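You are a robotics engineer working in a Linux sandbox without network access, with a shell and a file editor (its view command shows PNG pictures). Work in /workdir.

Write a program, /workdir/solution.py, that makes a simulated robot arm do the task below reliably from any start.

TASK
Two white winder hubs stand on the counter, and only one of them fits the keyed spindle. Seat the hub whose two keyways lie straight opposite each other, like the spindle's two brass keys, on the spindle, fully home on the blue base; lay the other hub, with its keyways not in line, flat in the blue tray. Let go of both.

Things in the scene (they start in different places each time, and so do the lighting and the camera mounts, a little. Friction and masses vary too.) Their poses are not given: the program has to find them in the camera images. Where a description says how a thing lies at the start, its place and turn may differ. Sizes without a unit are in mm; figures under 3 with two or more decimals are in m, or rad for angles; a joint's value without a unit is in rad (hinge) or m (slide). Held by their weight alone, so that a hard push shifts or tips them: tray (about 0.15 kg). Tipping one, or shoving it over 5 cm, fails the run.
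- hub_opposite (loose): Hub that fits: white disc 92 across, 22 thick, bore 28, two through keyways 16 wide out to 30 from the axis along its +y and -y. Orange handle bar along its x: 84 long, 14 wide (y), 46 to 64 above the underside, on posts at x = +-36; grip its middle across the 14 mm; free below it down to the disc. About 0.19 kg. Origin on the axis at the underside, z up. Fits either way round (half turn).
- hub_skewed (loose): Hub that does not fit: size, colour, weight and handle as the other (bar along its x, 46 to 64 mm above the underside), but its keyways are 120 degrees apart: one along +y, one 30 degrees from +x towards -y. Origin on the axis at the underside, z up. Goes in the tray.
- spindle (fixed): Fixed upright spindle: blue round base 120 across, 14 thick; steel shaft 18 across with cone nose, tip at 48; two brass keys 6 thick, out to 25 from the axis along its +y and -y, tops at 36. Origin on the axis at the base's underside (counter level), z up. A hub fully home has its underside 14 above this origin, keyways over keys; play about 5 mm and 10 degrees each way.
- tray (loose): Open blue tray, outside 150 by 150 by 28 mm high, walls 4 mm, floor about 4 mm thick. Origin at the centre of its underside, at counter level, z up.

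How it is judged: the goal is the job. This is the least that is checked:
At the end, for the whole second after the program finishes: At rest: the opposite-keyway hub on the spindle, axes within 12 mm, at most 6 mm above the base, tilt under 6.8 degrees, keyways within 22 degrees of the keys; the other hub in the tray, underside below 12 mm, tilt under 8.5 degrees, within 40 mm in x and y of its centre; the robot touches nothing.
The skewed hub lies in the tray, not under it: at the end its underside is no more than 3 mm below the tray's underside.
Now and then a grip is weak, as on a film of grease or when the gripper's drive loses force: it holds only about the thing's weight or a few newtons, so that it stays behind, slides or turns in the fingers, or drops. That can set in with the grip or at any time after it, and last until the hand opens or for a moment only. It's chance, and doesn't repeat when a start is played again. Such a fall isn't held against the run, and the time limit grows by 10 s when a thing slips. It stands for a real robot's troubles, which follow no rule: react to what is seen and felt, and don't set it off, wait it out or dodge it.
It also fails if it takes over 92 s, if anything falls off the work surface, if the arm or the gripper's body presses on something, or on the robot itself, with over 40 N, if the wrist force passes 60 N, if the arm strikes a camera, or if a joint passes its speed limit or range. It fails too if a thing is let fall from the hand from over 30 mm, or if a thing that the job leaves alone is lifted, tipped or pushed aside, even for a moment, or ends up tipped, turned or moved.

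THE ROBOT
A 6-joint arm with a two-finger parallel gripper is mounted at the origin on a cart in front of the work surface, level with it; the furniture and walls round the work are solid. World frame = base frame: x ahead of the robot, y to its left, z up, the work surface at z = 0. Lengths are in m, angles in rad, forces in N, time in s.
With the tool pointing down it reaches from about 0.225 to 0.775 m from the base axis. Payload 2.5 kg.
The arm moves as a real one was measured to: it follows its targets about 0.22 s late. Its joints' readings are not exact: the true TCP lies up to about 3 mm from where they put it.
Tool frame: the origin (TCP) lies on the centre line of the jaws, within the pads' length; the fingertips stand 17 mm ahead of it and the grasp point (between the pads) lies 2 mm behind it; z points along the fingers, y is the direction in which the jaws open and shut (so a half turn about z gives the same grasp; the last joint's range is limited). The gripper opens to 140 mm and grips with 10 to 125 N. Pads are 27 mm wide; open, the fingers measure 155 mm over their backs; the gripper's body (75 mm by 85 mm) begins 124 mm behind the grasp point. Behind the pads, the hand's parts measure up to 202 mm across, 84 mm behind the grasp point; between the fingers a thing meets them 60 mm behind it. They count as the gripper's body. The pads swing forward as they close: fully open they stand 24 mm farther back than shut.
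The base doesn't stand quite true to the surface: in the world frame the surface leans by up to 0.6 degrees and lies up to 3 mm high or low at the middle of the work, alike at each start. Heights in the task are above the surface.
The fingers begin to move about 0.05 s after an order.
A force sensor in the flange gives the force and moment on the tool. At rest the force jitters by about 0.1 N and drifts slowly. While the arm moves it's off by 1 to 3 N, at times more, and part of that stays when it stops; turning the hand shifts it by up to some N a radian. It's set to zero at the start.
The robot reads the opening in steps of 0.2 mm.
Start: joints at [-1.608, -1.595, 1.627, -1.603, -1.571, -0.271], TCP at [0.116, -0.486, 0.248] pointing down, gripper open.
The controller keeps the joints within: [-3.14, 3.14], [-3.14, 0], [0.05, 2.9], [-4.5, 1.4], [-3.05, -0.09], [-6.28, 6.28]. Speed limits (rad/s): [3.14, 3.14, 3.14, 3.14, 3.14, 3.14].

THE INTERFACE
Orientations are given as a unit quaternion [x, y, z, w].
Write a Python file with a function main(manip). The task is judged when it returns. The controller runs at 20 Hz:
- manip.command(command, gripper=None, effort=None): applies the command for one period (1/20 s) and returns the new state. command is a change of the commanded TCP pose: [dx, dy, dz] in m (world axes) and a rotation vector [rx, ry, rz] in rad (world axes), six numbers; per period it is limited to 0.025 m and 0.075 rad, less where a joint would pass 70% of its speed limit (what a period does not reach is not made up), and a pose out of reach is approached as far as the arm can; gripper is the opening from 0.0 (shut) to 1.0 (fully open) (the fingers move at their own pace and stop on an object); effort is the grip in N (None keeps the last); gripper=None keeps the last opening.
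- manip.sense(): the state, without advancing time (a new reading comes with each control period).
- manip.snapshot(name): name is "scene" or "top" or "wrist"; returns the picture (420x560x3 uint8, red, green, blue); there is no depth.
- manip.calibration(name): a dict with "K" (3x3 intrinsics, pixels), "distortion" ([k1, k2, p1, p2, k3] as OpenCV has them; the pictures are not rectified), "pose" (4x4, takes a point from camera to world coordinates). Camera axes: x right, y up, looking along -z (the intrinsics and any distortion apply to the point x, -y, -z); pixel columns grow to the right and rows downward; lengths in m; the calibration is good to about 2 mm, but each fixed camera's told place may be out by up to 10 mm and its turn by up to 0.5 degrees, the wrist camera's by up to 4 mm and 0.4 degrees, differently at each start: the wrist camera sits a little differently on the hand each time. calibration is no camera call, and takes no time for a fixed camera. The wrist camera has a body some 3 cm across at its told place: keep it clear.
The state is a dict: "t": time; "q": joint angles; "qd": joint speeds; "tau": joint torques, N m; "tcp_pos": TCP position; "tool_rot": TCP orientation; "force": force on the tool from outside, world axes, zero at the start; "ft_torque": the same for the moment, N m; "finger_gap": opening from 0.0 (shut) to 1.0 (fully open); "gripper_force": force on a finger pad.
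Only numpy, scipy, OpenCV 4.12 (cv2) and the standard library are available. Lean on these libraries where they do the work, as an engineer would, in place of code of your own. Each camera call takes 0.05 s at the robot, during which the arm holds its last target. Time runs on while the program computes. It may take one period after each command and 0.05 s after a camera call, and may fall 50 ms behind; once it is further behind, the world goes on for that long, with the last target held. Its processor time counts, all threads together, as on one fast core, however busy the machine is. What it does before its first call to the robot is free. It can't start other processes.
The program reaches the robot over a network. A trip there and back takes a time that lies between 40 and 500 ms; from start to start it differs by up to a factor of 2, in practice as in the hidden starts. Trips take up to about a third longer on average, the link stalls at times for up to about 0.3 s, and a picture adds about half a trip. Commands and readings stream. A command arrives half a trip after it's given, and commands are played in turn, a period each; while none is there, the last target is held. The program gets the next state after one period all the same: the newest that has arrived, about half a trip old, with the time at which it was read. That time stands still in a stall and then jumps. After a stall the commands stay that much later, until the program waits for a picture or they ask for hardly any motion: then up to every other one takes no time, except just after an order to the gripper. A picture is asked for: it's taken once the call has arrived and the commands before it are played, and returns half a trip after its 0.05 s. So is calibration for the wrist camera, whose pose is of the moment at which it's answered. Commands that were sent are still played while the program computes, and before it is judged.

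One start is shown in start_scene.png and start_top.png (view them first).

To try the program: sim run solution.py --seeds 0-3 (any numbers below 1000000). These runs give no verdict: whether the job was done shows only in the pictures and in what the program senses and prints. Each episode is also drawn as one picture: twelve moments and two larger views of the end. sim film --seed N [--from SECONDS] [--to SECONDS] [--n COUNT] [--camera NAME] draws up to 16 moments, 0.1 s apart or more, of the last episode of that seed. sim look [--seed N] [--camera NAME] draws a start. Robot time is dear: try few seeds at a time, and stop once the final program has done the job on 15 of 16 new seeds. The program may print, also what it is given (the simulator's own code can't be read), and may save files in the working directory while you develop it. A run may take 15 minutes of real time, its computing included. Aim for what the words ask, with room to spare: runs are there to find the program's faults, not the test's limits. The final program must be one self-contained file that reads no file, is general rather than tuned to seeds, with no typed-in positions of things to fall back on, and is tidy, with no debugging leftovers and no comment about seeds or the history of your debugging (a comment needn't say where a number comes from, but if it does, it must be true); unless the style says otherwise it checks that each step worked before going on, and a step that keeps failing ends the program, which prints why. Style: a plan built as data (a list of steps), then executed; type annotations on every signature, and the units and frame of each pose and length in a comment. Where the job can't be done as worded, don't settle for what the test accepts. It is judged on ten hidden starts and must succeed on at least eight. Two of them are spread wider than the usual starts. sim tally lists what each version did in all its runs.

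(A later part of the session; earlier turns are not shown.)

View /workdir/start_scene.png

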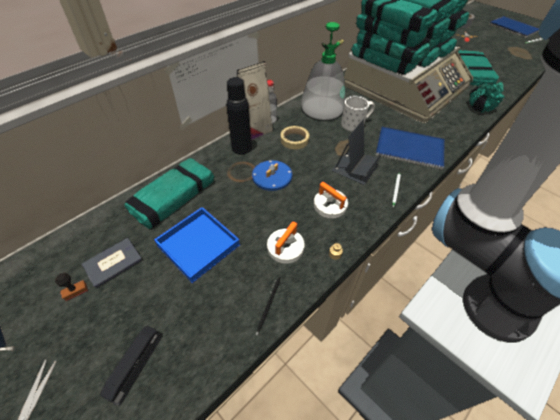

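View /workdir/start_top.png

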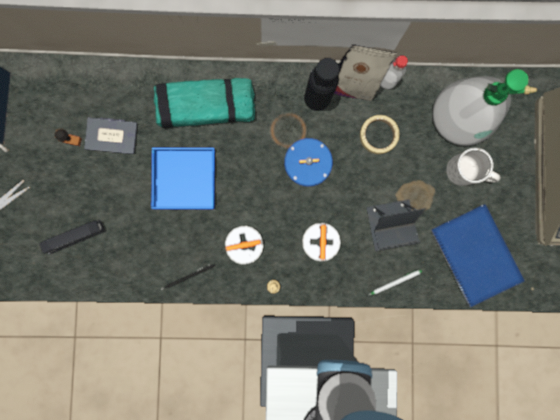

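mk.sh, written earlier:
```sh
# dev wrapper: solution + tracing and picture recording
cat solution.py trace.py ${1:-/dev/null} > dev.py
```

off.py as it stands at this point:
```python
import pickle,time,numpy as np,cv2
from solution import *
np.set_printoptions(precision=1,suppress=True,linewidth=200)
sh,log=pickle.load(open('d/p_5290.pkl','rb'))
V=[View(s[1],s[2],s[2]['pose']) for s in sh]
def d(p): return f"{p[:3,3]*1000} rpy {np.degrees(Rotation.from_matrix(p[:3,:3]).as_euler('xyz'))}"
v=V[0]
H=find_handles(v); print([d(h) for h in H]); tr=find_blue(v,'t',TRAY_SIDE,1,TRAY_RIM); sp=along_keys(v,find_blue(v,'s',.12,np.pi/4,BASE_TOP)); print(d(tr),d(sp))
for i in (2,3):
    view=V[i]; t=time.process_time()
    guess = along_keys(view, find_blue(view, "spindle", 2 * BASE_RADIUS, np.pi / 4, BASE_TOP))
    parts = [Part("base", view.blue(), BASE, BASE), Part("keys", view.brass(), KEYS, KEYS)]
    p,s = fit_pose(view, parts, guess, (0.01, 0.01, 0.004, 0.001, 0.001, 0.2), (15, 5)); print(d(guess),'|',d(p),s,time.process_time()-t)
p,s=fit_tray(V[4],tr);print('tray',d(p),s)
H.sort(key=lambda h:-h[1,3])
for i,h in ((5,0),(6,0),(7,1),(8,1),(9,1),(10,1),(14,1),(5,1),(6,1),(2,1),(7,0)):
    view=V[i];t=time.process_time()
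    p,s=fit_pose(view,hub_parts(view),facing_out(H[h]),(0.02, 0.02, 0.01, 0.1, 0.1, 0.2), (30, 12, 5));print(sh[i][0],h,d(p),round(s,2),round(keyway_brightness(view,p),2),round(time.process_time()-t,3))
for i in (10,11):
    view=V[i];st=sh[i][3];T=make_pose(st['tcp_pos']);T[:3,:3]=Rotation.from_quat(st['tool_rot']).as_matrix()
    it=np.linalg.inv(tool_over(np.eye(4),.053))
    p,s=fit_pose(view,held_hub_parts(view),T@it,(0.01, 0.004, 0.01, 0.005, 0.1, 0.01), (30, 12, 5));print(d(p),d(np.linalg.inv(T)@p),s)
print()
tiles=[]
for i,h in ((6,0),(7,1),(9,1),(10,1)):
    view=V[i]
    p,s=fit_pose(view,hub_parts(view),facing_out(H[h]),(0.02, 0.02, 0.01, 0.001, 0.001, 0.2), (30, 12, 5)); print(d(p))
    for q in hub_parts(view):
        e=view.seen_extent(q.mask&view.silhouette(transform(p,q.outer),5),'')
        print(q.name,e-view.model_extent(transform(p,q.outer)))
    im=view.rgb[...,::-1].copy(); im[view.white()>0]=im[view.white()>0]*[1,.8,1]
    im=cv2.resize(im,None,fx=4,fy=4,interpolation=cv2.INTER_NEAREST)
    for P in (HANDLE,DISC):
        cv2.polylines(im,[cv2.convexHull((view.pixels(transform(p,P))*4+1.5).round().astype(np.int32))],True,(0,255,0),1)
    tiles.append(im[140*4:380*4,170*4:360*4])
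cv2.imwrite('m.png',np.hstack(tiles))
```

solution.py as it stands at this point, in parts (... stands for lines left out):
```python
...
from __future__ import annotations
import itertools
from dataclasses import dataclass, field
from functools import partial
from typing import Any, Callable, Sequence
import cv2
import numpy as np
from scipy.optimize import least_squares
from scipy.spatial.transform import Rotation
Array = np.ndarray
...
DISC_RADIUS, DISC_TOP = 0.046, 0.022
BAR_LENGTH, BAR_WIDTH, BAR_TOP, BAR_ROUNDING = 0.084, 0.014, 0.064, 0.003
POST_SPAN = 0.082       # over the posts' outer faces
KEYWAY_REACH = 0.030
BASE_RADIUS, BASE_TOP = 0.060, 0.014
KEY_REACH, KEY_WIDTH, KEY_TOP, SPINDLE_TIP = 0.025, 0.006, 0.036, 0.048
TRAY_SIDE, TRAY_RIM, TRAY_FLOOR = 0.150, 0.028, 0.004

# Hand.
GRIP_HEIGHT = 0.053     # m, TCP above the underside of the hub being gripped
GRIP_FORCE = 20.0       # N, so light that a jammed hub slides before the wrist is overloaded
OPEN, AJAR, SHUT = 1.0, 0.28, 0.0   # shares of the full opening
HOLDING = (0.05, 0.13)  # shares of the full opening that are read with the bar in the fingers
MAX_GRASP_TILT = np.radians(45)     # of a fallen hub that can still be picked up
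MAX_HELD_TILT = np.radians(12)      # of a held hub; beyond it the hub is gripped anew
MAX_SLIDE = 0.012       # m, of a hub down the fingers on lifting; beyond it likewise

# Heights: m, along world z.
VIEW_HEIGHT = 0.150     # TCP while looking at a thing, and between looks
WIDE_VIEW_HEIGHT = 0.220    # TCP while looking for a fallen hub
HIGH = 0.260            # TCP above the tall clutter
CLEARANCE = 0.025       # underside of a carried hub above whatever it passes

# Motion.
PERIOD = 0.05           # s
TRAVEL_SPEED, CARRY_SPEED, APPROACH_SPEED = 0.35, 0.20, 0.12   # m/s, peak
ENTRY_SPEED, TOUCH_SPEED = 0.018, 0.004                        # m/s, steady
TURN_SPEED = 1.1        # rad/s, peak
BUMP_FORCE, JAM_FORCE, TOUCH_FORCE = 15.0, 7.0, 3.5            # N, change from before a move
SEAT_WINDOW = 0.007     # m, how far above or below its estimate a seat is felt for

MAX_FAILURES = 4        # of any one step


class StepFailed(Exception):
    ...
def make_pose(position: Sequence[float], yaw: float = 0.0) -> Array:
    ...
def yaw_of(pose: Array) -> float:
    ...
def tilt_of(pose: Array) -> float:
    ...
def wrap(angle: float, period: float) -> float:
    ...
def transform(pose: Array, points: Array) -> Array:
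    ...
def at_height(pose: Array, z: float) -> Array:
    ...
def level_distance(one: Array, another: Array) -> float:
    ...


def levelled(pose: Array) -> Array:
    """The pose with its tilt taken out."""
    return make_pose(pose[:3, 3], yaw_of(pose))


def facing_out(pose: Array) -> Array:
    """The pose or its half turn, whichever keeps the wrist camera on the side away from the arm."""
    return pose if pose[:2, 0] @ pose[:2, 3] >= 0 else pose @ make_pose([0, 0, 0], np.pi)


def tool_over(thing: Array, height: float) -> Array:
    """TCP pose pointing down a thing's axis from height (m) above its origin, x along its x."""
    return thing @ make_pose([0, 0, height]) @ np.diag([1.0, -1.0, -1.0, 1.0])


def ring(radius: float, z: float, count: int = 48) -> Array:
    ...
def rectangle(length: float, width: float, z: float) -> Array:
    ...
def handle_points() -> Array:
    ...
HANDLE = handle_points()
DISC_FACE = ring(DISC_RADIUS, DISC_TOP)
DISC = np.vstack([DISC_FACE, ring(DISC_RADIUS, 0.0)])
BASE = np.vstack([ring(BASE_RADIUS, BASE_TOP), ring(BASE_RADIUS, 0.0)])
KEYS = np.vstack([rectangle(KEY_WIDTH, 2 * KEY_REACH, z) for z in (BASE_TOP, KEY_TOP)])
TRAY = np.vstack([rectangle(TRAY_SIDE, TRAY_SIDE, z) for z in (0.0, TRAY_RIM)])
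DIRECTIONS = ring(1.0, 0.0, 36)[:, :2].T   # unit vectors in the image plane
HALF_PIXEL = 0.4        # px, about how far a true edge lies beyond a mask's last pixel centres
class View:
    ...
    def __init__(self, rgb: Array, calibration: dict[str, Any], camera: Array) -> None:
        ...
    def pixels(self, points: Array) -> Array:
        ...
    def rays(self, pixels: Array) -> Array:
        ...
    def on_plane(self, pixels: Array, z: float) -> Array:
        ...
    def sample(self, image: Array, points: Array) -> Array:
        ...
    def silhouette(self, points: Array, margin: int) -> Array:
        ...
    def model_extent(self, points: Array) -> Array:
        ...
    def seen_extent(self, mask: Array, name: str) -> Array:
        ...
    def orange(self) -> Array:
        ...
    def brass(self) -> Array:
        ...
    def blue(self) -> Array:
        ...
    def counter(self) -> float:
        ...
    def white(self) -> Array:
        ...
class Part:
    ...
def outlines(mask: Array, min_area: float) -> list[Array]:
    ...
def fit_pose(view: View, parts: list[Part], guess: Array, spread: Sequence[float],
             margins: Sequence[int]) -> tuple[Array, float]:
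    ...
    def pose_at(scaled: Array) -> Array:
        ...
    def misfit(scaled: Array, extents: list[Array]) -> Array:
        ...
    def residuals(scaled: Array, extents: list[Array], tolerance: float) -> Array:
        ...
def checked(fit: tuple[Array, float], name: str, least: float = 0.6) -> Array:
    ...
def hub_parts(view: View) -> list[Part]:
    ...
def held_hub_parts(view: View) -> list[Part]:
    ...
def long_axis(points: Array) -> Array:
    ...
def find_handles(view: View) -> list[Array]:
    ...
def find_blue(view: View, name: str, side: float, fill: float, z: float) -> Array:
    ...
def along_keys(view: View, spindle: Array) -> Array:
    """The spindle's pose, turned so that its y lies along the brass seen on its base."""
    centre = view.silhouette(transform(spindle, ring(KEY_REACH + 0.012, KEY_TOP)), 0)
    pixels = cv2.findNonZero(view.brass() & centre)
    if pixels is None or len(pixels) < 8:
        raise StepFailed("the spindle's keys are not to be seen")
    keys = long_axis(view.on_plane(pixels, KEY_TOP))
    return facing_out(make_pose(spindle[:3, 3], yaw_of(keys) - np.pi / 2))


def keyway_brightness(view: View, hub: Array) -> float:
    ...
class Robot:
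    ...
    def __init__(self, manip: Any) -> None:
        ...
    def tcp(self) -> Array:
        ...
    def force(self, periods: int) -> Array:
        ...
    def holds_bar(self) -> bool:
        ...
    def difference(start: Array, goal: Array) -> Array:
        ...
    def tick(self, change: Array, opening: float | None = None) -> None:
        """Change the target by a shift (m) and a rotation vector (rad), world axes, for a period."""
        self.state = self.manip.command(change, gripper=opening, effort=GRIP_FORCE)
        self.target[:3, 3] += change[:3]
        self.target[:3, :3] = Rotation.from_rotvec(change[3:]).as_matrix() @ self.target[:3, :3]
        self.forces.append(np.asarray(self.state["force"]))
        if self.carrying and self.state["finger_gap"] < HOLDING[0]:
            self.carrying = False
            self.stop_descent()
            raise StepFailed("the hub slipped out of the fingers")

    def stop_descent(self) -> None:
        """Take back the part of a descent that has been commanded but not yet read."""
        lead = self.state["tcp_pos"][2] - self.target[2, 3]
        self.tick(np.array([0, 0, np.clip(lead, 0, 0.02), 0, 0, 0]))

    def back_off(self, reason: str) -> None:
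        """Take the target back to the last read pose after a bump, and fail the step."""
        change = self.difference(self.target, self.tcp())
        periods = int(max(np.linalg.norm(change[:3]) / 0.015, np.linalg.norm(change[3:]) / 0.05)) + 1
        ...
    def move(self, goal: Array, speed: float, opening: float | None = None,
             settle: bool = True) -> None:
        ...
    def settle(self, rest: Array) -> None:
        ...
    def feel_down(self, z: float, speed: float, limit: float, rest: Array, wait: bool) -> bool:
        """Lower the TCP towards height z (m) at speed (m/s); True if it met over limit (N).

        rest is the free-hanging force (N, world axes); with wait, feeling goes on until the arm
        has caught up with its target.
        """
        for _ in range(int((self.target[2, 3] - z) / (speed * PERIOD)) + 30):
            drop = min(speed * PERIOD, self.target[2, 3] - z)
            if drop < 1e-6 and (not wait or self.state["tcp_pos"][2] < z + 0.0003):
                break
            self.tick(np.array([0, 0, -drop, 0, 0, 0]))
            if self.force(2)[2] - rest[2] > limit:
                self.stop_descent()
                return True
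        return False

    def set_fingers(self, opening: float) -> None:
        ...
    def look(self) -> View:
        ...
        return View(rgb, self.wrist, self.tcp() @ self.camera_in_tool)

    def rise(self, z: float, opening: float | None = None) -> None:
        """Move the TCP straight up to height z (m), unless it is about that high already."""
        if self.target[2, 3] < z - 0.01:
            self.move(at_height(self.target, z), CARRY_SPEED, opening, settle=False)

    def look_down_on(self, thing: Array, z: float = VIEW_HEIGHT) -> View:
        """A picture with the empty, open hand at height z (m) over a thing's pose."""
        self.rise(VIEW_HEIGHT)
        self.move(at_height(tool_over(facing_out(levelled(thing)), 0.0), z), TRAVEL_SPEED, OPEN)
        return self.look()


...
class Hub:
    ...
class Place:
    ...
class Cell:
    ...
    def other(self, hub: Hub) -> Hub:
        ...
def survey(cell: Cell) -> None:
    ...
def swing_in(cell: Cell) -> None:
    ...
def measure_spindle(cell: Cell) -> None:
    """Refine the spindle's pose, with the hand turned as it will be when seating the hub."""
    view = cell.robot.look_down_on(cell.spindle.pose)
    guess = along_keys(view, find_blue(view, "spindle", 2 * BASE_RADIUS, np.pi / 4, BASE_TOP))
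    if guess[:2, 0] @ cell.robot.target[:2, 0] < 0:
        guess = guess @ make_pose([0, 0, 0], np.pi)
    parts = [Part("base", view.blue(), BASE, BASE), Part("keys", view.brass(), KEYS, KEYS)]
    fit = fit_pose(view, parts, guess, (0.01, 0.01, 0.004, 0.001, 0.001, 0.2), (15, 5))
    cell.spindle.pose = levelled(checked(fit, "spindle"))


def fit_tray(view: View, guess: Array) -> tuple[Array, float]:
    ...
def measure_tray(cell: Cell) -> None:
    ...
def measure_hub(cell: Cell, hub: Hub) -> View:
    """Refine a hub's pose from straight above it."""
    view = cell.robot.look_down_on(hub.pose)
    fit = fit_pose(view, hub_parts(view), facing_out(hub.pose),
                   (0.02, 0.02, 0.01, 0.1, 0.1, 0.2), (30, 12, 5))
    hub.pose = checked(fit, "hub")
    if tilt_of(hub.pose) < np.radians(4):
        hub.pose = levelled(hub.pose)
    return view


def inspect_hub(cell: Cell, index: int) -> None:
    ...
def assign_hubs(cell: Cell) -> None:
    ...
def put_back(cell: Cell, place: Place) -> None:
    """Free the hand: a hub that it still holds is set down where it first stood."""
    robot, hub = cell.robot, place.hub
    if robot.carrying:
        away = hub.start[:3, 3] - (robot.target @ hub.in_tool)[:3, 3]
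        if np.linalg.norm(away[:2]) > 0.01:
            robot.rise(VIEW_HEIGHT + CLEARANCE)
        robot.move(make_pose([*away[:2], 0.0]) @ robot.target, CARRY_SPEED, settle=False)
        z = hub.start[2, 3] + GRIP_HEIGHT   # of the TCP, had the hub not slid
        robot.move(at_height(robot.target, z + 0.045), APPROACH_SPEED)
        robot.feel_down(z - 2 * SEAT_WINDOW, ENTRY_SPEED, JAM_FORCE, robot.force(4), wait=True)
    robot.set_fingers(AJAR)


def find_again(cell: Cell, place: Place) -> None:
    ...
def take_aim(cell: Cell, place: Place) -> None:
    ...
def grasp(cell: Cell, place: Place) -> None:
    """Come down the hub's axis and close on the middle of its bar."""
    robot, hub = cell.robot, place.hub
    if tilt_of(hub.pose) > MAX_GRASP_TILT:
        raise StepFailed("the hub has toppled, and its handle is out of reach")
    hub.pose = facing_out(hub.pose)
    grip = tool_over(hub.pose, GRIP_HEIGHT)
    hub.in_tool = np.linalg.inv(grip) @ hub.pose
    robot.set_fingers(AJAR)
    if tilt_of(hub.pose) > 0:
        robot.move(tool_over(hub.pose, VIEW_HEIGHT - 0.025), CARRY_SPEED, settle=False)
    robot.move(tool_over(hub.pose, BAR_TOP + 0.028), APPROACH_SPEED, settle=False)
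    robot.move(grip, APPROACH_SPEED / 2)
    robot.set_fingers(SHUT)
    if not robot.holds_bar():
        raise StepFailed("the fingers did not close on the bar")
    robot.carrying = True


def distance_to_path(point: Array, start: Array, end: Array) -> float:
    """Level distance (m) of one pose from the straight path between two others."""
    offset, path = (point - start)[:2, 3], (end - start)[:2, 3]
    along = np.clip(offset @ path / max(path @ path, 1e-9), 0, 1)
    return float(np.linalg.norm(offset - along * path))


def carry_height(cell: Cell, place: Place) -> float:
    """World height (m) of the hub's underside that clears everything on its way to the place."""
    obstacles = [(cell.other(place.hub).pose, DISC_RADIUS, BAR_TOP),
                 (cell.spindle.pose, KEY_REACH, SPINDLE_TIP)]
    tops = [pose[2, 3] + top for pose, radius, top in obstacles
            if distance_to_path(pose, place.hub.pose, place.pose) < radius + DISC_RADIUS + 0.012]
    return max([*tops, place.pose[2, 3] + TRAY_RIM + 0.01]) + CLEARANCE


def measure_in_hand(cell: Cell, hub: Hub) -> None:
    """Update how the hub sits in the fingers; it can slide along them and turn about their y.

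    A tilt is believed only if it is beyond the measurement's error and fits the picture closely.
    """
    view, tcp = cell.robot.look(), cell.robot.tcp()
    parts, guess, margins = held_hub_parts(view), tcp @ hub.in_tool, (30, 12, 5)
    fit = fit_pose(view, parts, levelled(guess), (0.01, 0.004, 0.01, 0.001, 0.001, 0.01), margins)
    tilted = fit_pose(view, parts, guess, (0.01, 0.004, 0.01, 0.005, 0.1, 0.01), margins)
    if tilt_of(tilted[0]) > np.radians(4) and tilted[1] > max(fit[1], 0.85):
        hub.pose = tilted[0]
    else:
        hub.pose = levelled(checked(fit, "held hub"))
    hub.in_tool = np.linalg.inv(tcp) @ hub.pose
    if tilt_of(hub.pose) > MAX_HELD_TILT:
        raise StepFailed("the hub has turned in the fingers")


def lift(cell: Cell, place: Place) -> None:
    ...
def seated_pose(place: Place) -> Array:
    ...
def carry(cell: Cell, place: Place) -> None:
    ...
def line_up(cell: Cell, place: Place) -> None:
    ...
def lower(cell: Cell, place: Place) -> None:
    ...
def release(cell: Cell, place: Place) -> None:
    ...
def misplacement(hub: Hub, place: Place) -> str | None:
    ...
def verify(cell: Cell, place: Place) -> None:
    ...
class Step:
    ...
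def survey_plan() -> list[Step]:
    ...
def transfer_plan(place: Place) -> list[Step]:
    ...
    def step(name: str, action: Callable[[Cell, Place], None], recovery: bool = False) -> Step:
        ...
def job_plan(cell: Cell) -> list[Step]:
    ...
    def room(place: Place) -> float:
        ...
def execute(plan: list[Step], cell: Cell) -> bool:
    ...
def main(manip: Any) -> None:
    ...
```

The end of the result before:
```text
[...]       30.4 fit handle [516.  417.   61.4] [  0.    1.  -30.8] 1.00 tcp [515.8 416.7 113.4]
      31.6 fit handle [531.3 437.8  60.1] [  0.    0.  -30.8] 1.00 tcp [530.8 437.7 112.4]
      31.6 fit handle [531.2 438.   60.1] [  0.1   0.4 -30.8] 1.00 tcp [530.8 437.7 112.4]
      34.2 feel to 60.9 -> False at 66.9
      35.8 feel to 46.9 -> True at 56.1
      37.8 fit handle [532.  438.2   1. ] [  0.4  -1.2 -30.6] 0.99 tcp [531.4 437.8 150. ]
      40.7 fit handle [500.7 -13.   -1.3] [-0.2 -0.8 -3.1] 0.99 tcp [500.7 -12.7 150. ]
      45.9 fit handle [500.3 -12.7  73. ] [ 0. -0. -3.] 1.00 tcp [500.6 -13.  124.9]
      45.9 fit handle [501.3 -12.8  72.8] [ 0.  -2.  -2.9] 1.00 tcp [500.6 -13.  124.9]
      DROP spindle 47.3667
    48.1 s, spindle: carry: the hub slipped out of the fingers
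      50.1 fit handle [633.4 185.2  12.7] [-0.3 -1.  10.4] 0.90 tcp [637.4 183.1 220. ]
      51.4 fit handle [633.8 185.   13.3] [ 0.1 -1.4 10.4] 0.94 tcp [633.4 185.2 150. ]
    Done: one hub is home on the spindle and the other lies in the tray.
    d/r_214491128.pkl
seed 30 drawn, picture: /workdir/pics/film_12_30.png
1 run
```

```bash
cd /workdir; python3 - <<'E'
s=open('solution.py').read()
def rep(a,b):
    global s
    assert s.count(a)==1,a
    s=s.replace(a,b)
rep('''def facing_out(pose: Array) -> Array:
    """The pose or its half turn, whichever keeps the wrist camera on the side away from the arm."""
    return pose if pose[:2, 0] @ pose[:2, 3] >= 0 else pose @ make_pose([0, 0, 0], np.pi)


''','')
rep("return facing_out(make_pose(spindle[:3, 3], yaw_of(keys) - np.pi / 2))","return make_pose(spindle[:3, 3], yaw_of(keys) - np.pi / 2)")
rep('''    def look_down_on(''','''    def handy(self, thing: Array) -> Array:
        """A thing's pose or its half turn, whichever suits the hand.

        That keeps the wrist camera on the side away from the arm and, when in doubt, saves turning.
        """
        outward = thing[:2, 3] / np.linalg.norm(thing[:2, 3])
        suits = thing[:2, 0] @ (outward + 0.5 * self.target[:2, 0]) >= 0
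        return thing if suits else thing @ make_pose([0, 0, 0], np.pi)

    def look_down_on(''')
rep("tool_over(facing_out(levelled(thing)), 0.0)","tool_over(self.handy(levelled(thing)), 0.0)")
rep('''    if guess[:2, 0] @ cell.robot.target[:2, 0] < 0:
        guess = guess @ make_pose([0, 0, 0], np.pi)
''','')
rep("parts, guess, (0.01, 0.01, 0.004, 0.001, 0.001, 0.2), (15, 5))","parts, cell.robot.handy(guess),\n                   (0.01, 0.01, 0.004, 0.001, 0.001, 0.2), (15, 5))")
rep("facing_out(hub.pose),","cell.robot.handy(hub.pose),")
rep("    hub.pose = facing_out(hub.pose)\n","")
open('solution.py','w').write(s)
E
sed -i 's/facing_out(H\[h\])/H[h]/' off.py
(echo "DS,DT=0.14,0.0"; cat inj.py) > i1.py; sh mk.sh i1.py; sim run dev.py --seeds 6
(echo "DS,DT=0.075,0.0"; sed 's/_open\[0\]=8/_open[0]=5/' inj.py) > i1.py; sh mk.sh i1.py; sim run dev.py --seeds 5
```

```text
seed 6: ran (58.26 s)
  peaks (forces smoothed over 0.04 s; joint_speed as a share of its limit): {'wrist_N': 9.69, 'joint_speed': 0.39}
  printed:
      5.9 fit base [654.3 -16.1   3.3] [ 0.   0.  -5.7] 0.90 tcp [655.5 -20.9 150. ]
      8.8 fit tray [551.4 430.6   2.7] [ 0.  -0.  -2.1] 1.00 tcp [551.3 424.1 150. ]
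      10.9 fit handle [446.  237.1   2.5] [  0.2  -0.9 -47.1] 0.99 tcp [444.5 231.1 150. ]
      keyways 2.70
      14.5 fit handle [543.6 106.    3.4] [-0.3 -0.6 61.2] 1.00 tcp [540.8 102.7 150. ]
      keyways 0.90
      15.5 fit handle [543.7 106.    3.6] [-0.4 -0.3 61.1] 0.99 tcp [543.6 106.  150. ]
      20.8 fit handle [544.7 105.6  76.5] [-0.  -0.  61.4] 1.00 tcp [543.6 106.  129.1]
      20.8 fit handle [544.9 106.1  76.4] [-0.  -1.1 61.4] 1.00 tcp [543.6 106.  129.1]
      DROP spindle 21.5917
    22.3 s, spindle: carry: the hub slipped out of the fingers
      24.4 fit handle [589.   54.4   9.4] [-12.7  -3.9  34.6] 0.78 tcp [648.4  -8.6 220. ]
      26.2 fit handle [590.4  54.6  10.6] [-10.1  -3.1  34.9] 0.94 tcp [589.1  54.4 150. ]
      31.8 fit handle [587.   57.8  76.6] [ 0.  -0.  35.1] 0.94 tcp [586.   58.  129.1]
      31.8 fit handle [587.3  58.   76.7] [ 0.1 -0.8 35.1] 0.94 tcp [586.   58.  129.1]
      33.8 fit handle [653.8 -16.2  73.7] [ 0.   0.  -5.7] 1.00 tcp [653.5 -15.2 128.6]
      33.8 fit handle [653.6 -16.1  73.7] [ 0.1  0.4 -5.7] 1.00 tcp [653.5 -15.2 128.6]
      36.6 feel to 79.2 -> False at 85.3
      38.1 feel to 65.2 -> True at 74.7
      39.9 fit handle [654.3 -16.2  18.6] [-0.  -0.6 -5.7] 0.88 tcp [654.3 -16.1 150. ]
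      42.3 fit handle [446.  237.3   2.6] [  0.3  -0.7 -47.3] 0.99 tcp [446.  237.1 150. ]
      47.7 fit handle [445.4 236.6  65.8] [  0.   -0.  -47.2] 1.00 tcp [445.9 237.2 118.5]
      47.7 fit handle [445.8 236.1  65.7] [  0.1  -1.3 -47.2] 1.00 tcp [445.9 237.2 118.5]
      50.3 fit handle [551.2 430.5  65.4] [  0.   -0.  -47.2] 1.00 tcp [551.7 431.1 118.2]
      50.3 fit handle [551.5 430.1  65.2] [  0.1  -1.  -47.1] 1.00 tcp [551.7 431.1 118.2]
      52.8 feel to 66.5 -> False at 72.5
      54.9 feel to 52.5 -> True at 60.0
      56.8 fit handle [551.5 431.    5.6] [  0.4  -0.2 -47.1] 1.00 tcp [551.4 430.6 150. ]
    Done: one hub is home on the spindle and the other lies in the tray.
    d/r_214580318.pkl
seed 6 drawn, picture: /workdir/pics/film_13_6.png
1 run
seed 5: ran (69.58 s)
  peaks (forces smoothed over 0.04 s; joint_speed as a share of its limit): {'wrist_N': 47.27, 'joint_speed': 0.32}
  printed:
      5.6 fit base [650.9  39.2  -1.1] [  0.    0.  -12.5] 0.83 tcp [645.1  39.6 150. ]
      8.3 fit tray [446.6 402.2  -2.9] [-0.  -0.  -7.4] 1.00 tcp [445.5 400.2 150. ]
      10.3 fit handle [547.8 189.1  -2. ] [-0.  -0.9  0.1] 0.99 tcp [545.7 189.2 150. ]
      keyways 2.30
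      11.8 fit handle [449.7 109.4  -2.3] [ -0.2  -0.7 -19.9] 1.00 tcp [445.3 112.3 150. ]
      keyways 0.56
      13.3 fit handle [548.  189.2  -1.6] [-0.2 -0.9  0.1] 0.99 tcp [547.7 189.1 150. ]
      18.3 fit handle [547.6 188.2  60.6] [-0.  -0.   0.1] 1.00 tcp [547.8 189.2 112.9]
      18.3 fit handle [548.5 188.2  60.4] [-0.1 -1.7  0.1] 1.00 tcp [547.8 189.2 112.9]
      21.0 fit handle [446.4 402.2  59.5] [ 0. -0. -0.] 1.00 tcp [446.7 403.1 112.2]
      21.0 fit handle [447.3 402.1  59.2] [-0.1 -1.9  0. ] 1.00 tcp [446.7 403.1 112.2]
      23.5 feel to 60.8 -> False at 66.4
      25.5 feel to 46.8 -> True at 54.5
      27.4 fit handle [447.  402.2   0.8] [-0.1 -0.8  0. ] 1.00 tcp [446.6 402.2 150. ]
      29.6 fit handle [449.8 109.5  -2.3] [  0.   -1.  -19.8] 1.00 tcp [449.7 109.5 150. ]
      34.8 fit handle [449.4 108.6  72.8] [  0.   -0.  -19.9] 1.00 tcp [449.7 109.5 124.8]
      34.8 fit handle [450.1 108.3  72.6] [ -0.   -1.5 -19.9] 1.00 tcp [449.7 109.5 124.8]
      DROP spindle 36.15
      37.2 fit handle [643.3  40.5  38.1] [  0.   -0.  -12.3] 0.51 tcp [651.   40.1 123.9]
      37.2 fit handle [651.6  38.2  37.9] [ -0.3 -33.1 -12.2] 0.94 tcp [651.   40.1 123.9]
    37.2 s, spindle: line up: the hub has turned in the fingers
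    43.0 s, spindle: free the hand: something holds the hand back
      47.8 feel to 36.7 -> True at 74.2
      51.8 fit handle [412.2 118.3  -2.7] [ -0.3  -0.8 -12.4] 0.99 tcp [448.9 111.3 219.6]
      53.1 fit handle [412.8 118.5  -2.5] [ -0.3  -0.9 -12.5] 0.99 tcp [412.3 118.3 150. ]
      58.8 fit handle [412.5 117.5  72.7] [  0.   -0.  -12.4] 1.00 tcp [412.7 118.5 124.8]
      58.8 fit handle [413.2 117.3  72.6] [  0.1  -1.6 -12.3] 1.00 tcp [412.7 118.5 124.8]
      61.6 fit handle [650.8  39.3  71.7] [  0.   -0.  -12.5] 1.00 tcp [651.   40.2 123.8]
      61.6 fit handle [651.5  39.1  71.5] [  0.   -1.5 -12.5] 1.00 tcp [651.   40.2 123.8]
      64.4 feel to 72.0 -> False at 77.9
      66.3 feel to 58.0 -> True at 66.2
      68.2 fit handle [651.4  39.2  12.9] [ -0.1  -1.  -12.5] 0.85 tcp [650.9  39.2 150. ]
    Done: one hub is home on the spindle and the other lies in the tray.
    d/r_214667462.pkl
seed 5 drawn, picture: /workdir/pics/film_14_5.png
1 run
```

```bash
cd /workdir; python3 - <<'E'
import pickle,numpy as np
np.set_printoptions(precision=1,suppress=True,linewidth=200)
rec,log=pickle.load(open('d/r_214667462.pkl','rb'))
for p,s in log[::2]:
    if 36.4<s['t']<38.4 or 40<s['t']<41.2 or 42.8<s['t']<44.5 or 47<s['t']<48.6: print(round(s['t'],2),p*1000,s['tcp_pos']*1000,s['force'],round(s['finger_gap'],3),round(s['gripper_force'],1))
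E
sim film --seed 5 --from 36 --to 49 --n 16 --camera wrist
```

```text
36.45 [651.1  40.1 123.9] [629.9  47.5 124.2] [-1.9 -3.   0.4] 0.149 0.0
36.56 [651.1  40.1 123.9] [639.6  44.1 124.1] [-2.1 -4.3  0. ] 0.107 0.6
36.66 [651.1  40.1 123.9] [645.5  42.  124. ] [-2.2 -3.  -0. ] 0.087 23.0
36.75 [651.1  40.1 123.9] [648.4  41.  123.9] [-2.9 -3.3 -0.2] 0.087 23.1
36.85 [651.1  40.1 123.9] [649.9  40.5 123.9] [-2.8 -3.5  0.1] 0.087 23.1
36.96 [651.1  40.1 123.9] [650.6  40.3 123.9] [-3.  -3.3 -0.1] 0.087 23.1
37.29 [651.1  40.1 125.5] [651.   40.1 123.9] [-3.2 -3.1 -0.3] 0.087 23.1
37.38 [651.1  40.1 136.7] [651.   40.1 123.9] [-3.1 -3.2 -0.1] 0.087 23.1
37.48 [651.1  40.1 153.9] [651.   40.1 124.2] [-2.8 -3.6 -1.5] 0.087 23.0
37.58 [651.1  40.1 169. ] [650.9  40.1 127.2] [-2.  -3.8 -2.7] 0.087 22.9
37.68 [651.1  40.1 175. ] [650.9  40.1 136. ] [-2.2 -3.  -2.2] 0.087 22.9
37.79 [649.4  40.7 175. ] [651.2  40.1 150.1] [-2.7 -3.2 -1.8] 0.087 22.9
37.88 [644.3  42.5 175. ] [651.4  40.1 161.3] [-1.8 -3.1 -1. ] 0.087 22.9
37.99 [636.   45.4 175. ] [650.9  40.3 169.2] [-1.7 -2.8 -1.2] 0.087 22.9
38.08 [624.7  49.4 175. ] [648.9  40.9 172.2] [-1.6 -3.1 -1.7] 0.087 22.9
38.18 [611.   54.2 175. ] [644.5  42.4 173.7] [-1.8 -3.6 -1.8] 0.087 22.9
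38.28 [595.1  59.8 175. ] [637.3  44.9 174.4] [-1.5 -4.4 -1.7] 0.087 22.9
38.38 [577.7  66.  175. ] [627.4  48.5 174.7] [-1.4 -4.1 -1.7] 0.087 22.9
40.08 [449.1 111.3 115.5] [449.3 111.3 152.4] [-2.6 -3.9 -1.1] 0.087 22.9
40.18 [449.1 111.3 106.3] [449.3 111.3 142. ] [-1.4 -3.1 -1.2] 0.087 22.9
40.28 [449.1 111.3  99.6] [449.3 111.3 130.9] [-2.  -3.2 -1.2] 0.087 22.9
40.38 [449.1 111.3  96.2] [449.2 111.3 120.3] [-2.7 -3.9 -1. ] 0.087 22.9
40.49 [449.1 111.3  95.7] [449.1 111.3 110.3] [-2.2 -3.7 -1.8] 0.087 22.9
40.58 [449.1 111.3  95.7] [449.9 111.2 104.6] [-0.1 -4.   8.1] 0.087 23.9
40.69 [449.1 111.3  95.7] [449.7 111.2  99.8] [-0.2 -3.3  6.4] 0.087 23.9
40.78 [449.1 111.3  95.7] [449.6 111.2  97.8] [-0.9 -4.1  5.7] 0.087 23.9
40.89 [449.1 111.3  95.7] [449.5 111.2  96.8] [-1.3 -3.9  6.1] 0.087 23.9
40.98 [449.1 111.3  95.7] [449.6 111.2  96.4] [-0.8 -3.7  5.9] 0.087 23.9
41.09 [449.1 111.3  95.7] [449.6 111.2  96.3] [-1.2 -4.   6.5] 0.087 23.9
41.18 [449.1 111.3  95.7] [449.6 111.2  96.2] [-0.5 -4.1  6.7] 0.087 23.9
42.88 [449.1 111.3  95.7] [449.6 111.2  96.2] [-0.8 -4.   6.5] 0.087 23.9
42.99 [449.6 111.2  96.2] [449.6 111.2  96.2] [-0.3 -3.9  6.6] 0.087 23.9
43.08 [449.5 111.2  96.2] [449.6 111.2  96.2] [-0.5 -3.9  6.4] 0.087 23.9
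43.19 [449.2 111.3  96.2] [449.7 111.2  96.3] [-1.1 -3.4  5.7] 0.087 23.9
43.28 [449.  111.3  96.2] [449.7 111.2  96.3] [-1.9 -3.6  4.8] 0.087 23.8
43.38 [448.9 111.3  96.2] [449.6 111.2  96.4] [-1.7 -3.7  4.2] 0.087 23.8
43.48 [448.9 111.3  96. ] [449.5 111.2  96.4] [-1.6 -3.5  4.6] 0.087 23.8
43.59 [448.9 111.3  95.8] [449.4 111.3  96.5] [-1.5 -3.4  4.7] 0.087 23.8
43.68 [448.9 111.3  95.7] [449.4 111.3  96.5] [-1.3 -3.8  5.1] 0.087 23.8
43.79 [448.9 111.3  95.7] [449.4 111.3  96.4] [-0.8 -3.6  5.6] 0.087 23.9
43.88 [448.9 111.3  95.7] [449.5 111.2  96.3] [-0.8 -3.8  6. ] 0.087 23.9
43.99 [448.9 111.3  95.7] [449.5 111.2  96.3] [-0.6 -3.8  6.3] 0.087 23.9
44.08 [448.9 111.3  95.7] [449.4 111.3  96.2] [-1.1 -3.7  5.5] 0.087 23.9
44.18 [448.9 111.3  95.7] [449.4 111.3  96.2] [-0.9 -4.1  5.6] 0.087 23.9
44.28 [448.9 111.3  95.7] [449.4 111.3  96.2] [-0.8 -3.9  5.8] 0.087 23.9
44.38 [448.9 111.3  95.7] [449.4 111.3  96.2] [-0.8 -4.   5.7] 0.087 23.9
44.49 [448.9 111.3  95.7] [449.4 111.3  96.2] [-0.8 -3.9  5.8] 0.087 23.9
47.08 [449.4 111.3  80. ] [449.3 111.3  85.9] [-1.3 -4.   4. ] 0.087 23.9
47.18 [449.4 111.3  78.2] [449.3 111.3  84.1] [-1.2 -3.4  3.2] 0.087 23.9
47.28 [449.4 111.3  76.4] [449.3 111.3  82.4] [-0.8 -3.4  3.7] 0.087 23.9
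47.39 [449.4 111.3  74.6] [449.3 111.2  80.4] [-0.7 -3.   3.1] 0.087 23.9
47.49 [449.4 111.3  72.8] [449.3 111.2  78.6] [-0.8 -3.4  4.4] 0.087 23.9
47.58 [449.4 111.3  71. ] [449.3 111.2  76.9] [-0.6 -3.2  3.8] 0.087 23.9
47.68 [449.4 111.3  69.2] [449.3 111.2  75.1] [-1.  -3.3  3.7] 0.087 23.9
47.78 [449.4 111.3  74.4] [449.8 111.2  74.2] [-8.8 -4.7 32.9] 0.089 26.4
47.88 [449.4 111.3  74.4] [450.7 111.   73.5] [-10.8  -5.   48.5] 0.089 28.2
47.99 [449.4 111.3  74.4] [450.4 111.1  72.6] [-2.6 -3.2 -1.2] 0.131 0.0
48.08 [449.4 111.3  74.4] [449.  111.3  72.2] [-1.9 -3.   0. ] 0.275 0.0
48.18 [449.4 111.3  79.5] [449.  111.3  73.1] [-2.4 -3.6  0. ] 0.28 0.0
48.29 [449.4 111.3  93.3] [449.  111.3  73.7] [-2.4 -3.2 -0.2] 0.28 0.0
48.38 [449.4 111.3 112.2] [448.8 111.3  74.9] [-2.1 -3.8 -0.7] 0.28 0.0
48.48 [449.4 111.3 131.1] [448.8 111.3  80.2] [-3.  -3.5 -1.4] 0.28 0.0
48.58 [449.4 111.3 144.9] [449.  111.3  91.2] [-2.4 -3.   0.1] 0.28 0.0
picture: /workdir/pics/part_1_5.png
```

```bash
cd /workdir; python3 - <<'E'
s=open('solution.py').read()
def rep(a,b):
    global s
    assert s.count(a)==1,a
    s=s.replace(a,b)
a=s.index("        away = hub.start[:3, 3]"); b=s.index("    robot.set_fingers(AJAR)\n\n\ndef find_again")
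s=s[:a]+'''        away = (hub.start - robot.target @ hub.in_tool)[:2, 3]
        if np.linalg.norm(away) > 0.01:
            robot.rise(highest_on_way(cell, hub, robot.target, hub.start) + LOWEST_HANG)
            robot.move(make_pose([*away, 0.0]) @ robot.target, CARRY_SPEED, settle=False)
        robot.move(at_height(robot.target, hub.start[2, 3] + LOWEST_HANG), APPROACH_SPEED)
        robot.feel_down(hub.start[2, 3] + GRIP_HEIGHT - 2 * SEAT_WINDOW, ENTRY_SPEED, JAM_FORCE,
                        robot.force(4), wait=True)
'''+s[b:]
a=s.index("def carry_height"); b=s.index("def measure_in_hand")
s=s[:a]+'''def highest_on_way(cell: Cell, hub: Hub, start: Array, end: Array) -> float:
    """World height (m) of the tallest thing that the hub passes between two poses."""
    obstacles = [(cell.other(hub).pose, DISC_RADIUS, BAR_TOP),
                 (cell.spindle.pose, KEY_REACH, SPINDLE_TIP)]
    tops = [pose[2, 3] + top for pose, radius, top in obstacles
            if distance_to_path(pose, start, end) < radius + DISC_RADIUS + 0.012]
    return max([*tops, hub.start[2, 3] + LOW_THINGS])


def carry_height(cell: Cell, place: Place) -> float:
    """World height (m) of the hub's underside on its way to the place."""
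    return highest_on_way(cell, place.hub, place.hub.pose, place.pose) + CLEARANCE


'''+s[b:]
rep("CLEARANCE = 0.025 ","LOW_THINGS = 0.038      # allowed for the tray's rim and small clutter\nCLEARANCE = 0.025 ")
rep("MAX_GRASP_TILT =","LOWEST_HANG = 0.115     # m, below the TCP, that a hub which has slid and turned may reach\nMAX_GRASP_TILT =")
rep("0.018, 0.004 ","0.014, 0.004 ")
rep("15.0, 7.0, 3.5","15.0, 5.5, 3.5")
rep('''    def stop_descent(self) -> None:
        """Take back the part of a descent that has been commanded but not yet read."""
        lead = self.state["tcp_pos"][2] - self.target[2, 3]
''','''    def stop_descent(self, extra: float = 0.0) -> None:
        """Take back the part of a descent that is commanded but not yet read, and extra (m)."""
        lead = self.state["tcp_pos"][2] - self.target[2, 3] + extra
''')
rep('''limit:
                self.stop_descent()''','''limit:
                self.stop_descent(speed * ARM_LAG)''')
rep("PERIOD = 0.05           # s\n","PERIOD = 0.05           # s\nARM_LAG = 0.22          # s\n")
open('solution.py','w').write(s)

import pickle,glob,numpy as np
w=[]
for f in glob.glob('d/r_2140*')+glob.glob('d/r_214[45]*'):
    rec,log=pickle.load(open(f,'rb'))
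    z=np.array([p[2] for p,_ in log]);F=np.array([s['force'][2] for _,s in log]);dz=np.diff(z)
    on=np.abs(dz+0.0009)<1e-6
    for i in np.nonzero(on[1:]&~on[:-1])[0]:
        j=i+1
        while on[j]: j+=1
        if j-i>10: w.append(round(np.convolve(F[i:j]-F[i-3:i+1].mean(),[.5,.5],'valid').max(),1))
print(w)
E
sh mk.sh i1.py; sim run dev.py --seeds 5 | grep -v ' fit '; cat solution.py | sed -n '400,760p'
```

```text
[np.float64(0.9), np.float64(0.8), np.float64(0.4), np.float64(0.5), np.float64(0.8), np.float64(0.8), np.float64(0.8), np.float64(0.4), np.float64(0.4), np.float64(0.9), np.float64(0.5)]
seed 5: ran (60.88 s)
  peaks (forces smoothed over 0.04 s; joint_speed as a share of its limit): {'wrist_N': 13.19, 'joint_speed': 0.32}
  printed:
      keyways 2.30
      keyways 0.56
      24.0 feel to 60.8 -> False at 65.2
      24.6 feel to 46.8 -> True at 59.8
      DROP spindle 35.7
    36.8 s, spindle: line up: the hub has turned in the fingers
      40.7 feel to 36.7 -> True at 107.6
      55.4 feel to 72.2 -> False at 78.1
      57.4 feel to 58.2 -> True at 66.5
    Done: one hub is home on the spindle and the other lies in the tray.
    d/r_214783436.pkl
seed 5 drawn, picture: /workdir/pics/film_15_5.png
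1 run
                     Rotation.from_matrix(goal[:3, :3] @ start[:3, :3].T).as_rotvec()]

    def tick(self, change: Array, opening: float | None = None) -> None:
        """Change the target by a shift (m) and a rotation vector (rad), world axes, for a period."""
        self.state = self.manip.command(change, gripper=opening, effort=GRIP_FORCE)
        self.target[:3, 3] += change[:3]
        self.target[:3, :3] = Rotation.from_rotvec(change[3:]).as_matrix() @ self.target[:3, :3]
        self.forces.append(np.asarray(self.state["force"]))
        if self.carrying and self.state["finger_gap"] < HOLDING[0]:
            self.carrying = False
            self.stop_descent()
            raise StepFailed("the hub slipped out of the fingers")

    def stop_descent(self, extra: float = 0.0) -> None:
        """Take back the part of a descent that is commanded but not yet read, and extra (m)."""
        lead = self.state["tcp_pos"][2] - self.target[2, 3] + extra
        self.tick(np.array([0, 0, np.clip(lead, 0, 0.02), 0, 0, 0]))

    def back_off(self, reason: str) -> None:
        """Take the target back to the last read pose after a bump, and fail the step."""
        change = self.difference(self.target, self.tcp())
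        periods = int(max(np.linalg.norm(change[:3]) / 0.015, np.linalg.norm(change[3:]) / 0.05)) + 1
        for _ in range(periods):
            self.tick(change / periods)
        raise StepFailed(reason)

    def move(self, goal: Array, speed: float, opening: float | None = None,
             settle: bool = True) -> None:
        """Move the TCP straight to the goal pose, at a peak speed (m/s); stop at a bump."""
        rest = self.force(4)
        change = self.difference(self.target, goal)
        duration = np.pi / 2 * max(np.linalg.norm(change[:3]) / speed,
                                   np.linalg.norm(change[3:]) / TURN_SPEED, 0.2)
        progress = (1 - np.cos(np.linspace(0, np.pi, int(duration / PERIOD) + 2))) / 2
        for share in np.diff(progress):
            self.tick(share * change, opening)
            if np.linalg.norm(self.force(2) - rest) > BUMP_FORCE and change[2] < 0.01:
                self.back_off("the hand bumped into something")
        if settle:
            self.settle(rest)

    def settle(self, rest: Array) -> None:
        """Wait for the arm to reach its target; rest is the force (N) to be felt meanwhile.

        A target that is missed although nothing pushes back is out of reach, and is given up.
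        """
        for _ in range(50):
            self.tick(np.zeros(6))
            error = self.difference(self.tcp(), self.target)
            if np.linalg.norm(error[:3]) < 0.0006 and np.linalg.norm(error[3:]) < 0.003:
                return
            if np.linalg.norm(self.force(2) - rest) > BUMP_FORCE:
                self.back_off("the hand bumped into something")
        if np.linalg.norm(self.force(4) - rest) > TOUCH_FORCE:
            self.back_off("something holds the hand back")
        self.target = self.tcp()

    def feel_down(self, z: float, speed: float, limit: float, rest: Array, wait: bool) -> bool:
        """Lower the TCP towards height z (m) at speed (m/s); True if it met over limit (N).

        rest is the free-hanging force (N, world axes); with wait, feeling goes on until the arm
        has caught up with its target.
        """
        for _ in range(int((self.target[2, 3] - z) / (speed * PERIOD)) + 30):
            drop = min(speed * PERIOD, self.target[2, 3] - z)
            if drop < 1e-6 and (not wait or self.state["tcp_pos"][2] < z + 0.0003):
                break
            self.tick(np.array([0, 0, -drop, 0, 0, 0]))
            if self.force(2)[2] - rest[2] > limit:
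                self.stop_descent(speed * ARM_LAG)
                return True
        return False

    def set_fingers(self, opening: float) -> None:
        """Order an opening (share of full) and wait until the fingers reach it or grip."""
        self.carrying = False
        gripping = 0
        for _ in range(40):
            self.tick(np.zeros(6), opening)
            gap = self.state["finger_gap"]
            gripping = gripping + 1 if opening == SHUT and gap < HOLDING[1] else 0
            if abs(gap - opening) < 0.02 or gripping > 4:
                return

    def look(self) -> View:
        """A picture from the wrist camera; the arm must have settled."""
        rgb = self.manip.snapshot("wrist")
        self.tick(np.zeros(6))
        return View(rgb, self.wrist, self.tcp() @ self.camera_in_tool)

    def rise(self, z: float, opening: float | None = None) -> None:
        """Move the TCP straight up to height z (m), unless it is about that high already."""
        if self.target[2, 3] < z - 0.01:
            self.move(at_height(self.target, z), CARRY_SPEED, opening, settle=False)

    def handy(self, thing: Array) -> Array:
        """A thing's pose or its half turn, whichever suits the hand.

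        That keeps the wrist camera on the side away from the arm and, when in doubt, saves turning.
        """
        outward = thing[:2, 3] / np.linalg.norm(thing[:2, 3])
        suits = thing[:2, 0] @ (outward + 0.5 * self.target[:2, 0]) >= 0
        return thing if suits else thing @ make_pose([0, 0, 0], np.pi)

    def look_down_on(self, thing: Array, z: float = VIEW_HEIGHT) -> View:
        """A picture with the empty, open hand at height z (m) over a thing's pose."""
        self.rise(VIEW_HEIGHT)
        self.move(at_height(tool_over(self.handy(levelled(thing)), 0.0), z), TRAVEL_SPEED, OPEN)
        return self.look()


# ---------------------------------------------------------------------------------- steps

@dataclass(eq=False)
class Hub:
    """What is known of one hub."""
    pose: Array                       # where it was last seen or held
    start: Array                      # where it first stood, a spot known to be clear
    keyways: float = 1.0              # see keyway_brightness
    in_tool: Array | None = None      # its pose in the tool frame while it is held
    placed: bool = False              # seen to lie where it belongs


@dataclass(eq=False)
class Place:
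    """Where a hub is to go."""
    name: str
    seat: float                       # m, a placed hub's underside above the place's origin
    top: float                        # m, its highest point above its origin
    reach: float                      # m, how far off its axis a placed hub may be
    keyed: bool
    pose: Array = field(default_factory=partial(np.eye, 4))
    hub: Hub | None = None


@dataclass
class Cell:
    """The robot and what it has learnt of the scene."""
    robot: Robot
    hubs: list[Hub] = field(default_factory=list)
    spindle: Place = field(default_factory=partial(
        Place, "spindle", BASE_TOP, SPINDLE_TIP, 0.009, True))
    tray: Place = field(default_factory=partial(Place, "tray", TRAY_FLOOR, TRAY_RIM, 0.030, False))

    def other(self, hub: Hub) -> Hub:
        """The hub that is not this one."""
        return self.hubs[1 - self.hubs.index(hub)]


def survey(cell: Cell) -> None:
    """Find rough poses of everything from overhead."""
    calibration = cell.robot.manip.calibration("top")
    view = View(cell.robot.manip.snapshot("top"), calibration, np.asarray(calibration["pose"]))
    handles = find_handles(view)
    if len(handles) < 2:
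        raise StepFailed(f"{len(handles)} of the 2 hubs found")
    cell.hubs = [Hub(pose, pose) for pose in sorted(handles[:2], key=lambda pose: pose[1, 3])]
    cell.tray.pose = find_blue(view, "tray", TRAY_SIDE, 1.0, TRAY_RIM)
    base = find_blue(view, "spindle", 2 * BASE_RADIUS, np.pi / 4, BASE_TOP)
    cell.spindle.pose = along_keys(view, base)


def swing_in(cell: Cell) -> None:
    """Bring the hand over the hubs, high above the clutter."""
    middle = np.mean([hub.pose[:3, 3] for hub in cell.hubs], axis=0)
    cell.robot.move(tool_over(make_pose(middle), HIGH), TRAVEL_SPEED, OPEN, settle=False)


def measure_spindle(cell: Cell) -> None:
    """Refine the spindle's pose, with the hand turned as it will be when seating the hub."""
    view = cell.robot.look_down_on(cell.spindle.pose)
    guess = along_keys(view, find_blue(view, "spindle", 2 * BASE_RADIUS, np.pi / 4, BASE_TOP))
    parts = [Part("base", view.blue(), BASE, BASE), Part("keys", view.brass(), KEYS, KEYS)]
    fit = fit_pose(view, parts, cell.robot.handy(guess),
                   (0.01, 0.01, 0.004, 0.001, 0.001, 0.2), (15, 5))
    cell.spindle.pose = levelled(checked(fit, "spindle"))


def fit_tray(view: View, guess: Array) -> tuple[Array, float]:
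    """fit_pose for the tray."""
    parts = [Part("tray", view.blue(), TRAY, TRAY)]
    return fit_pose(view, parts, guess, (0.02, 0.02, 0.003, 0.001, 0.001, 0.2), (35, 12, 5))


def measure_tray(cell: Cell) -> None:
    """Refine the tray's pose."""
    view = cell.robot.look_down_on(make_pose(cell.tray.pose[:3, 3]))
    cell.tray.pose = levelled(checked(fit_tray(view, cell.tray.pose), "tray", 0.45))


def measure_hub(cell: Cell, hub: Hub) -> View:
    """Refine a hub's pose from straight above it."""
    view = cell.robot.look_down_on(hub.pose)
    fit = fit_pose(view, hub_parts(view), cell.robot.handy(hub.pose),
                   (0.02, 0.02, 0.01, 0.1, 0.1, 0.2), (30, 12, 5))
    hub.pose = checked(fit, "hub")
    if tilt_of(hub.pose) < np.radians(4):
        hub.pose = levelled(hub.pose)
    return view


def inspect_hub(cell: Cell, index: int) -> None:
    """Measure one of the hubs and look through its keyways."""
    hub = cell.hubs[index]
    view = measure_hub(cell, hub)
    hub.start, hub.keyways = hub.pose, keyway_brightness(view, hub.pose)


def assign_hubs(cell: Cell) -> None:
    """Decide which hub goes where."""
    opposite, skewed = sorted(cell.hubs, key=lambda hub: hub.keyways)
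    if opposite.keyways > 0.8 * skewed.keyways:
        raise StepFailed("the two hubs' keyways look alike")
    cell.spindle.hub, cell.tray.hub = opposite, skewed


def put_back(cell: Cell, place: Place) -> None:
    """Free the hand: a hub that it still holds is set down where it first stood."""
    robot, hub = cell.robot, place.hub
    if robot.carrying:
        away = (hub.start - robot.target @ hub.in_tool)[:2, 3]
        if np.linalg.norm(away) > 0.01:
            robot.rise(highest_on_way(cell, hub, robot.target, hub.start) + LOWEST_HANG)
            robot.move(make_pose([*away, 0.0]) @ robot.target, CARRY_SPEED, settle=False)
        robot.move(at_height(robot.target, hub.start[2, 3] + LOWEST_HANG), APPROACH_SPEED)
        robot.feel_down(hub.start[2, 3] + GRIP_HEIGHT - 2 * SEAT_WINDOW, ENTRY_SPEED, JAM_FORCE,
                        robot.force(4), wait=True)
    robot.set_fingers(AJAR)


def find_again(cell: Cell, place: Place) -> None:
    """Find the hub after a mishap, however it lies: under the hand, or back along its way."""
    robot, hub = cell.robot, place.hub
    hand, other = levelled(robot.target), cell.other(hub).pose
    for share in (0.0, 0.5, 1.0):
        spot = make_pose(share * (hub.start - hand)[:3, 3]) @ hand
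        view = robot.look_down_on(spot, WIDE_VIEW_HEIGHT)
        handles = [pose for pose in find_handles(view) if level_distance(pose, other) > 0.035]
        if handles:
            break
    else:
        raise StepFailed("the hub is nowhere to be seen")
    hub.pose, _ = fit_pose(view, hub_parts(view), at_height(handles[0], BASE_TOP),
                           (0.04, 0.04, 0.02, 0.5, 0.5, 0.3), (36, 24, 12, 5))
    if level_distance(hub.pose, cell.tray.pose) < TRAY_SIDE:   # it may have shifted the tray
        tray, explained = fit_tray(view, cell.tray.pose)
        if explained > 0.6:
            cell.tray.pose = levelled(tray)


def take_aim(cell: Cell, place: Place) -> None:
    """Measure the hub as it lies now; after a fall that may be where it belongs."""
    measure_hub(cell, place.hub)
    place.hub.placed = misplacement(place.hub, place) is None


def grasp(cell: Cell, place: Place) -> None:
    """Come down the hub's axis and close on the middle of its bar."""
    robot, hub = cell.robot, place.hub
    if tilt_of(hub.pose) > MAX_GRASP_TILT:
        raise StepFailed("the hub has toppled, and its handle is out of reach")
    grip = tool_over(hub.pose, GRIP_HEIGHT)
    hub.in_tool = np.linalg.inv(grip) @ hub.pose
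    robot.set_fingers(AJAR)
    if tilt_of(hub.pose) > 0:
        robot.move(tool_over(hub.pose, VIEW_HEIGHT - 0.025), CARRY_SPEED, settle=False)
    robot.move(tool_over(hub.pose, BAR_TOP + 0.028), APPROACH_SPEED, settle=False)
    robot.move(grip, APPROACH_SPEED / 2)
    robot.set_fingers(SHUT)
    if not robot.holds_bar():
        raise StepFailed("the fingers did not close on the bar")
    robot.carrying = True


def distance_to_path(point: Array, start: Array, end: Array) -> float:
    """Level distance (m) of one pose from the straight path between two others."""
    offset, path = (point - start)[:2, 3], (end - start)[:2, 3]
    along = np.clip(offset @ path / max(path @ path, 1e-9), 0, 1)
    return float(np.linalg.norm(offset - along * path))


def highest_on_way(cell: Cell, hub: Hub, start: Array, end: Array) -> float:
    """World height (m) of the tallest thing that the hub passes between two poses."""
    obstacles = [(cell.other(hub).pose, DISC_RADIUS, BAR_TOP),
                 (cell.spindle.pose, KEY_REACH, SPINDLE_TIP)]
    tops = [pose[2, 3] + top for pose, radius, top in obstacles
            if distance_to_path(pose, start, end) < radius + DISC_RADIUS + 0.012]
    return max([*tops, hub.start[2, 3] + LOW_THINGS])


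def carry_height(cell: Cell, place: Place) -> float:
    """World height (m) of the hub's underside on its way to the place."""
    return highest_on_way(cell, place.hub, place.hub.pose, place.pose) + CLEARANCE


def measure_in_hand(cell: Cell, hub: Hub) -> None:
    """Update how the hub sits in the fingers; it can slide along them and turn about their y.

    A tilt is believed only if it is beyond the measurement's error and fits the picture closely.
    """
    view, tcp = cell.robot.look(), cell.robot.tcp()
    parts, guess, margins = held_hub_parts(view), tcp @ hub.in_tool, (30, 12, 5)
    fit = fit_pose(view, parts, levelled(guess), (0.01, 0.004, 0.01, 0.001, 0.001, 0.01), margins)
    tilted = fit_pose(view, parts, guess, (0.01, 0.004, 0.01, 0.005, 0.1, 0.01), margins)
    if tilt_of(tilted[0]) > np.radians(4) and tilted[1] > max(fit[1], 0.85):
        hub.pose = tilted[0]
    else:
        hub.pose = levelled(checked(fit, "held hub"))
    hub.in_tool = np.linalg.inv(tcp) @ hub.pose
    if tilt_of(hub.pose) > MAX_HELD_TILT:
        raise StepFailed("the hub has turned in the fingers")


def lift(cell: Cell, place: Place) -> None:
    """Raise the hub, level it, and see that it has come along."""
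    robot, hub = cell.robot, place.hub
    to_tool = np.linalg.inv(hub.in_tool)
    if tilt_of(hub.pose) > 0:
        robot.move(hub.pose @ make_pose([0, 0, 0.03]) @ to_tool, APPROACH_SPEED / 2, settle=False)
    raised = at_height(levelled(robot.target @ hub.in_tool), carry_height(cell, place))
    robot.move(raised @ to_tool, APPROACH_SPEED)
    measure_in_hand(cell, hub)
    if hub.pose[2, 3] < raised[2, 3] - MAX_SLIDE:
        raise StepFailed("the hub is sliding out of the fingers")


def seated_pose(place: Place) -> Array:
    """The pose in which the hub is to be left."""
    yaw = yaw_of(place.pose if place.keyed else place.hub.pose)
    return make_pose(place.pose[:3, 3] + [0, 0, place.seat], yaw)


def carry(cell: Cell, place: Place) -> None:
    """Take the hub over its place."""
    robot, hub = cell.robot, place.hub
    above = at_height(seated_pose(place), carry_height(cell, place))
    robot.move(above @ np.linalg.inv(hub.in_tool), CARRY_SPEED)


def line_up(cell: Cell, place: Place) -> None:
    """See the hub in the fingers, and correct the hand until the hub hangs true over its seat."""
    robot, hub = cell.robot, place.hub
    above = at_height(seated_pose(place), place.pose[2, 3] + place.top + 0.008)
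    for _ in range(3):
        measure_in_hand(cell, hub)
        error = robot.difference(hub.pose, above)
        robot.move(above @ np.linalg.inv(hub.in_tool), APPROACH_SPEED / 2)
        if np.linalg.norm(error[:2]) < place.reach / 3 and np.linalg.norm(error[3:]) < 0.1:
            return
    raise StepFailed("the hub keeps shifting in the fingers")


def lower(cell: Cell, place: Place) -> None:
    """Lower the hub until its seat bears it."""
    robot, hub = cell.robot, place.hub
    seat = seated_pose(place)[2, 3]
    z = seat + robot.target[2, 3] - (robot.target @ hub.in_tool)[2, 3]   # of the TCP when home
    rest = robot.force(4)
    if not robot.feel_down(z + SEAT_WINDOW, ENTRY_SPEED, JAM_FORCE, rest, wait=False):
        robot.feel_down(z - SEAT_WINDOW, TOUCH_SPEED, TOUCH_FORCE, rest, wait=True)
    if robot.target[2, 3] > z + SEAT_WINDOW:
```

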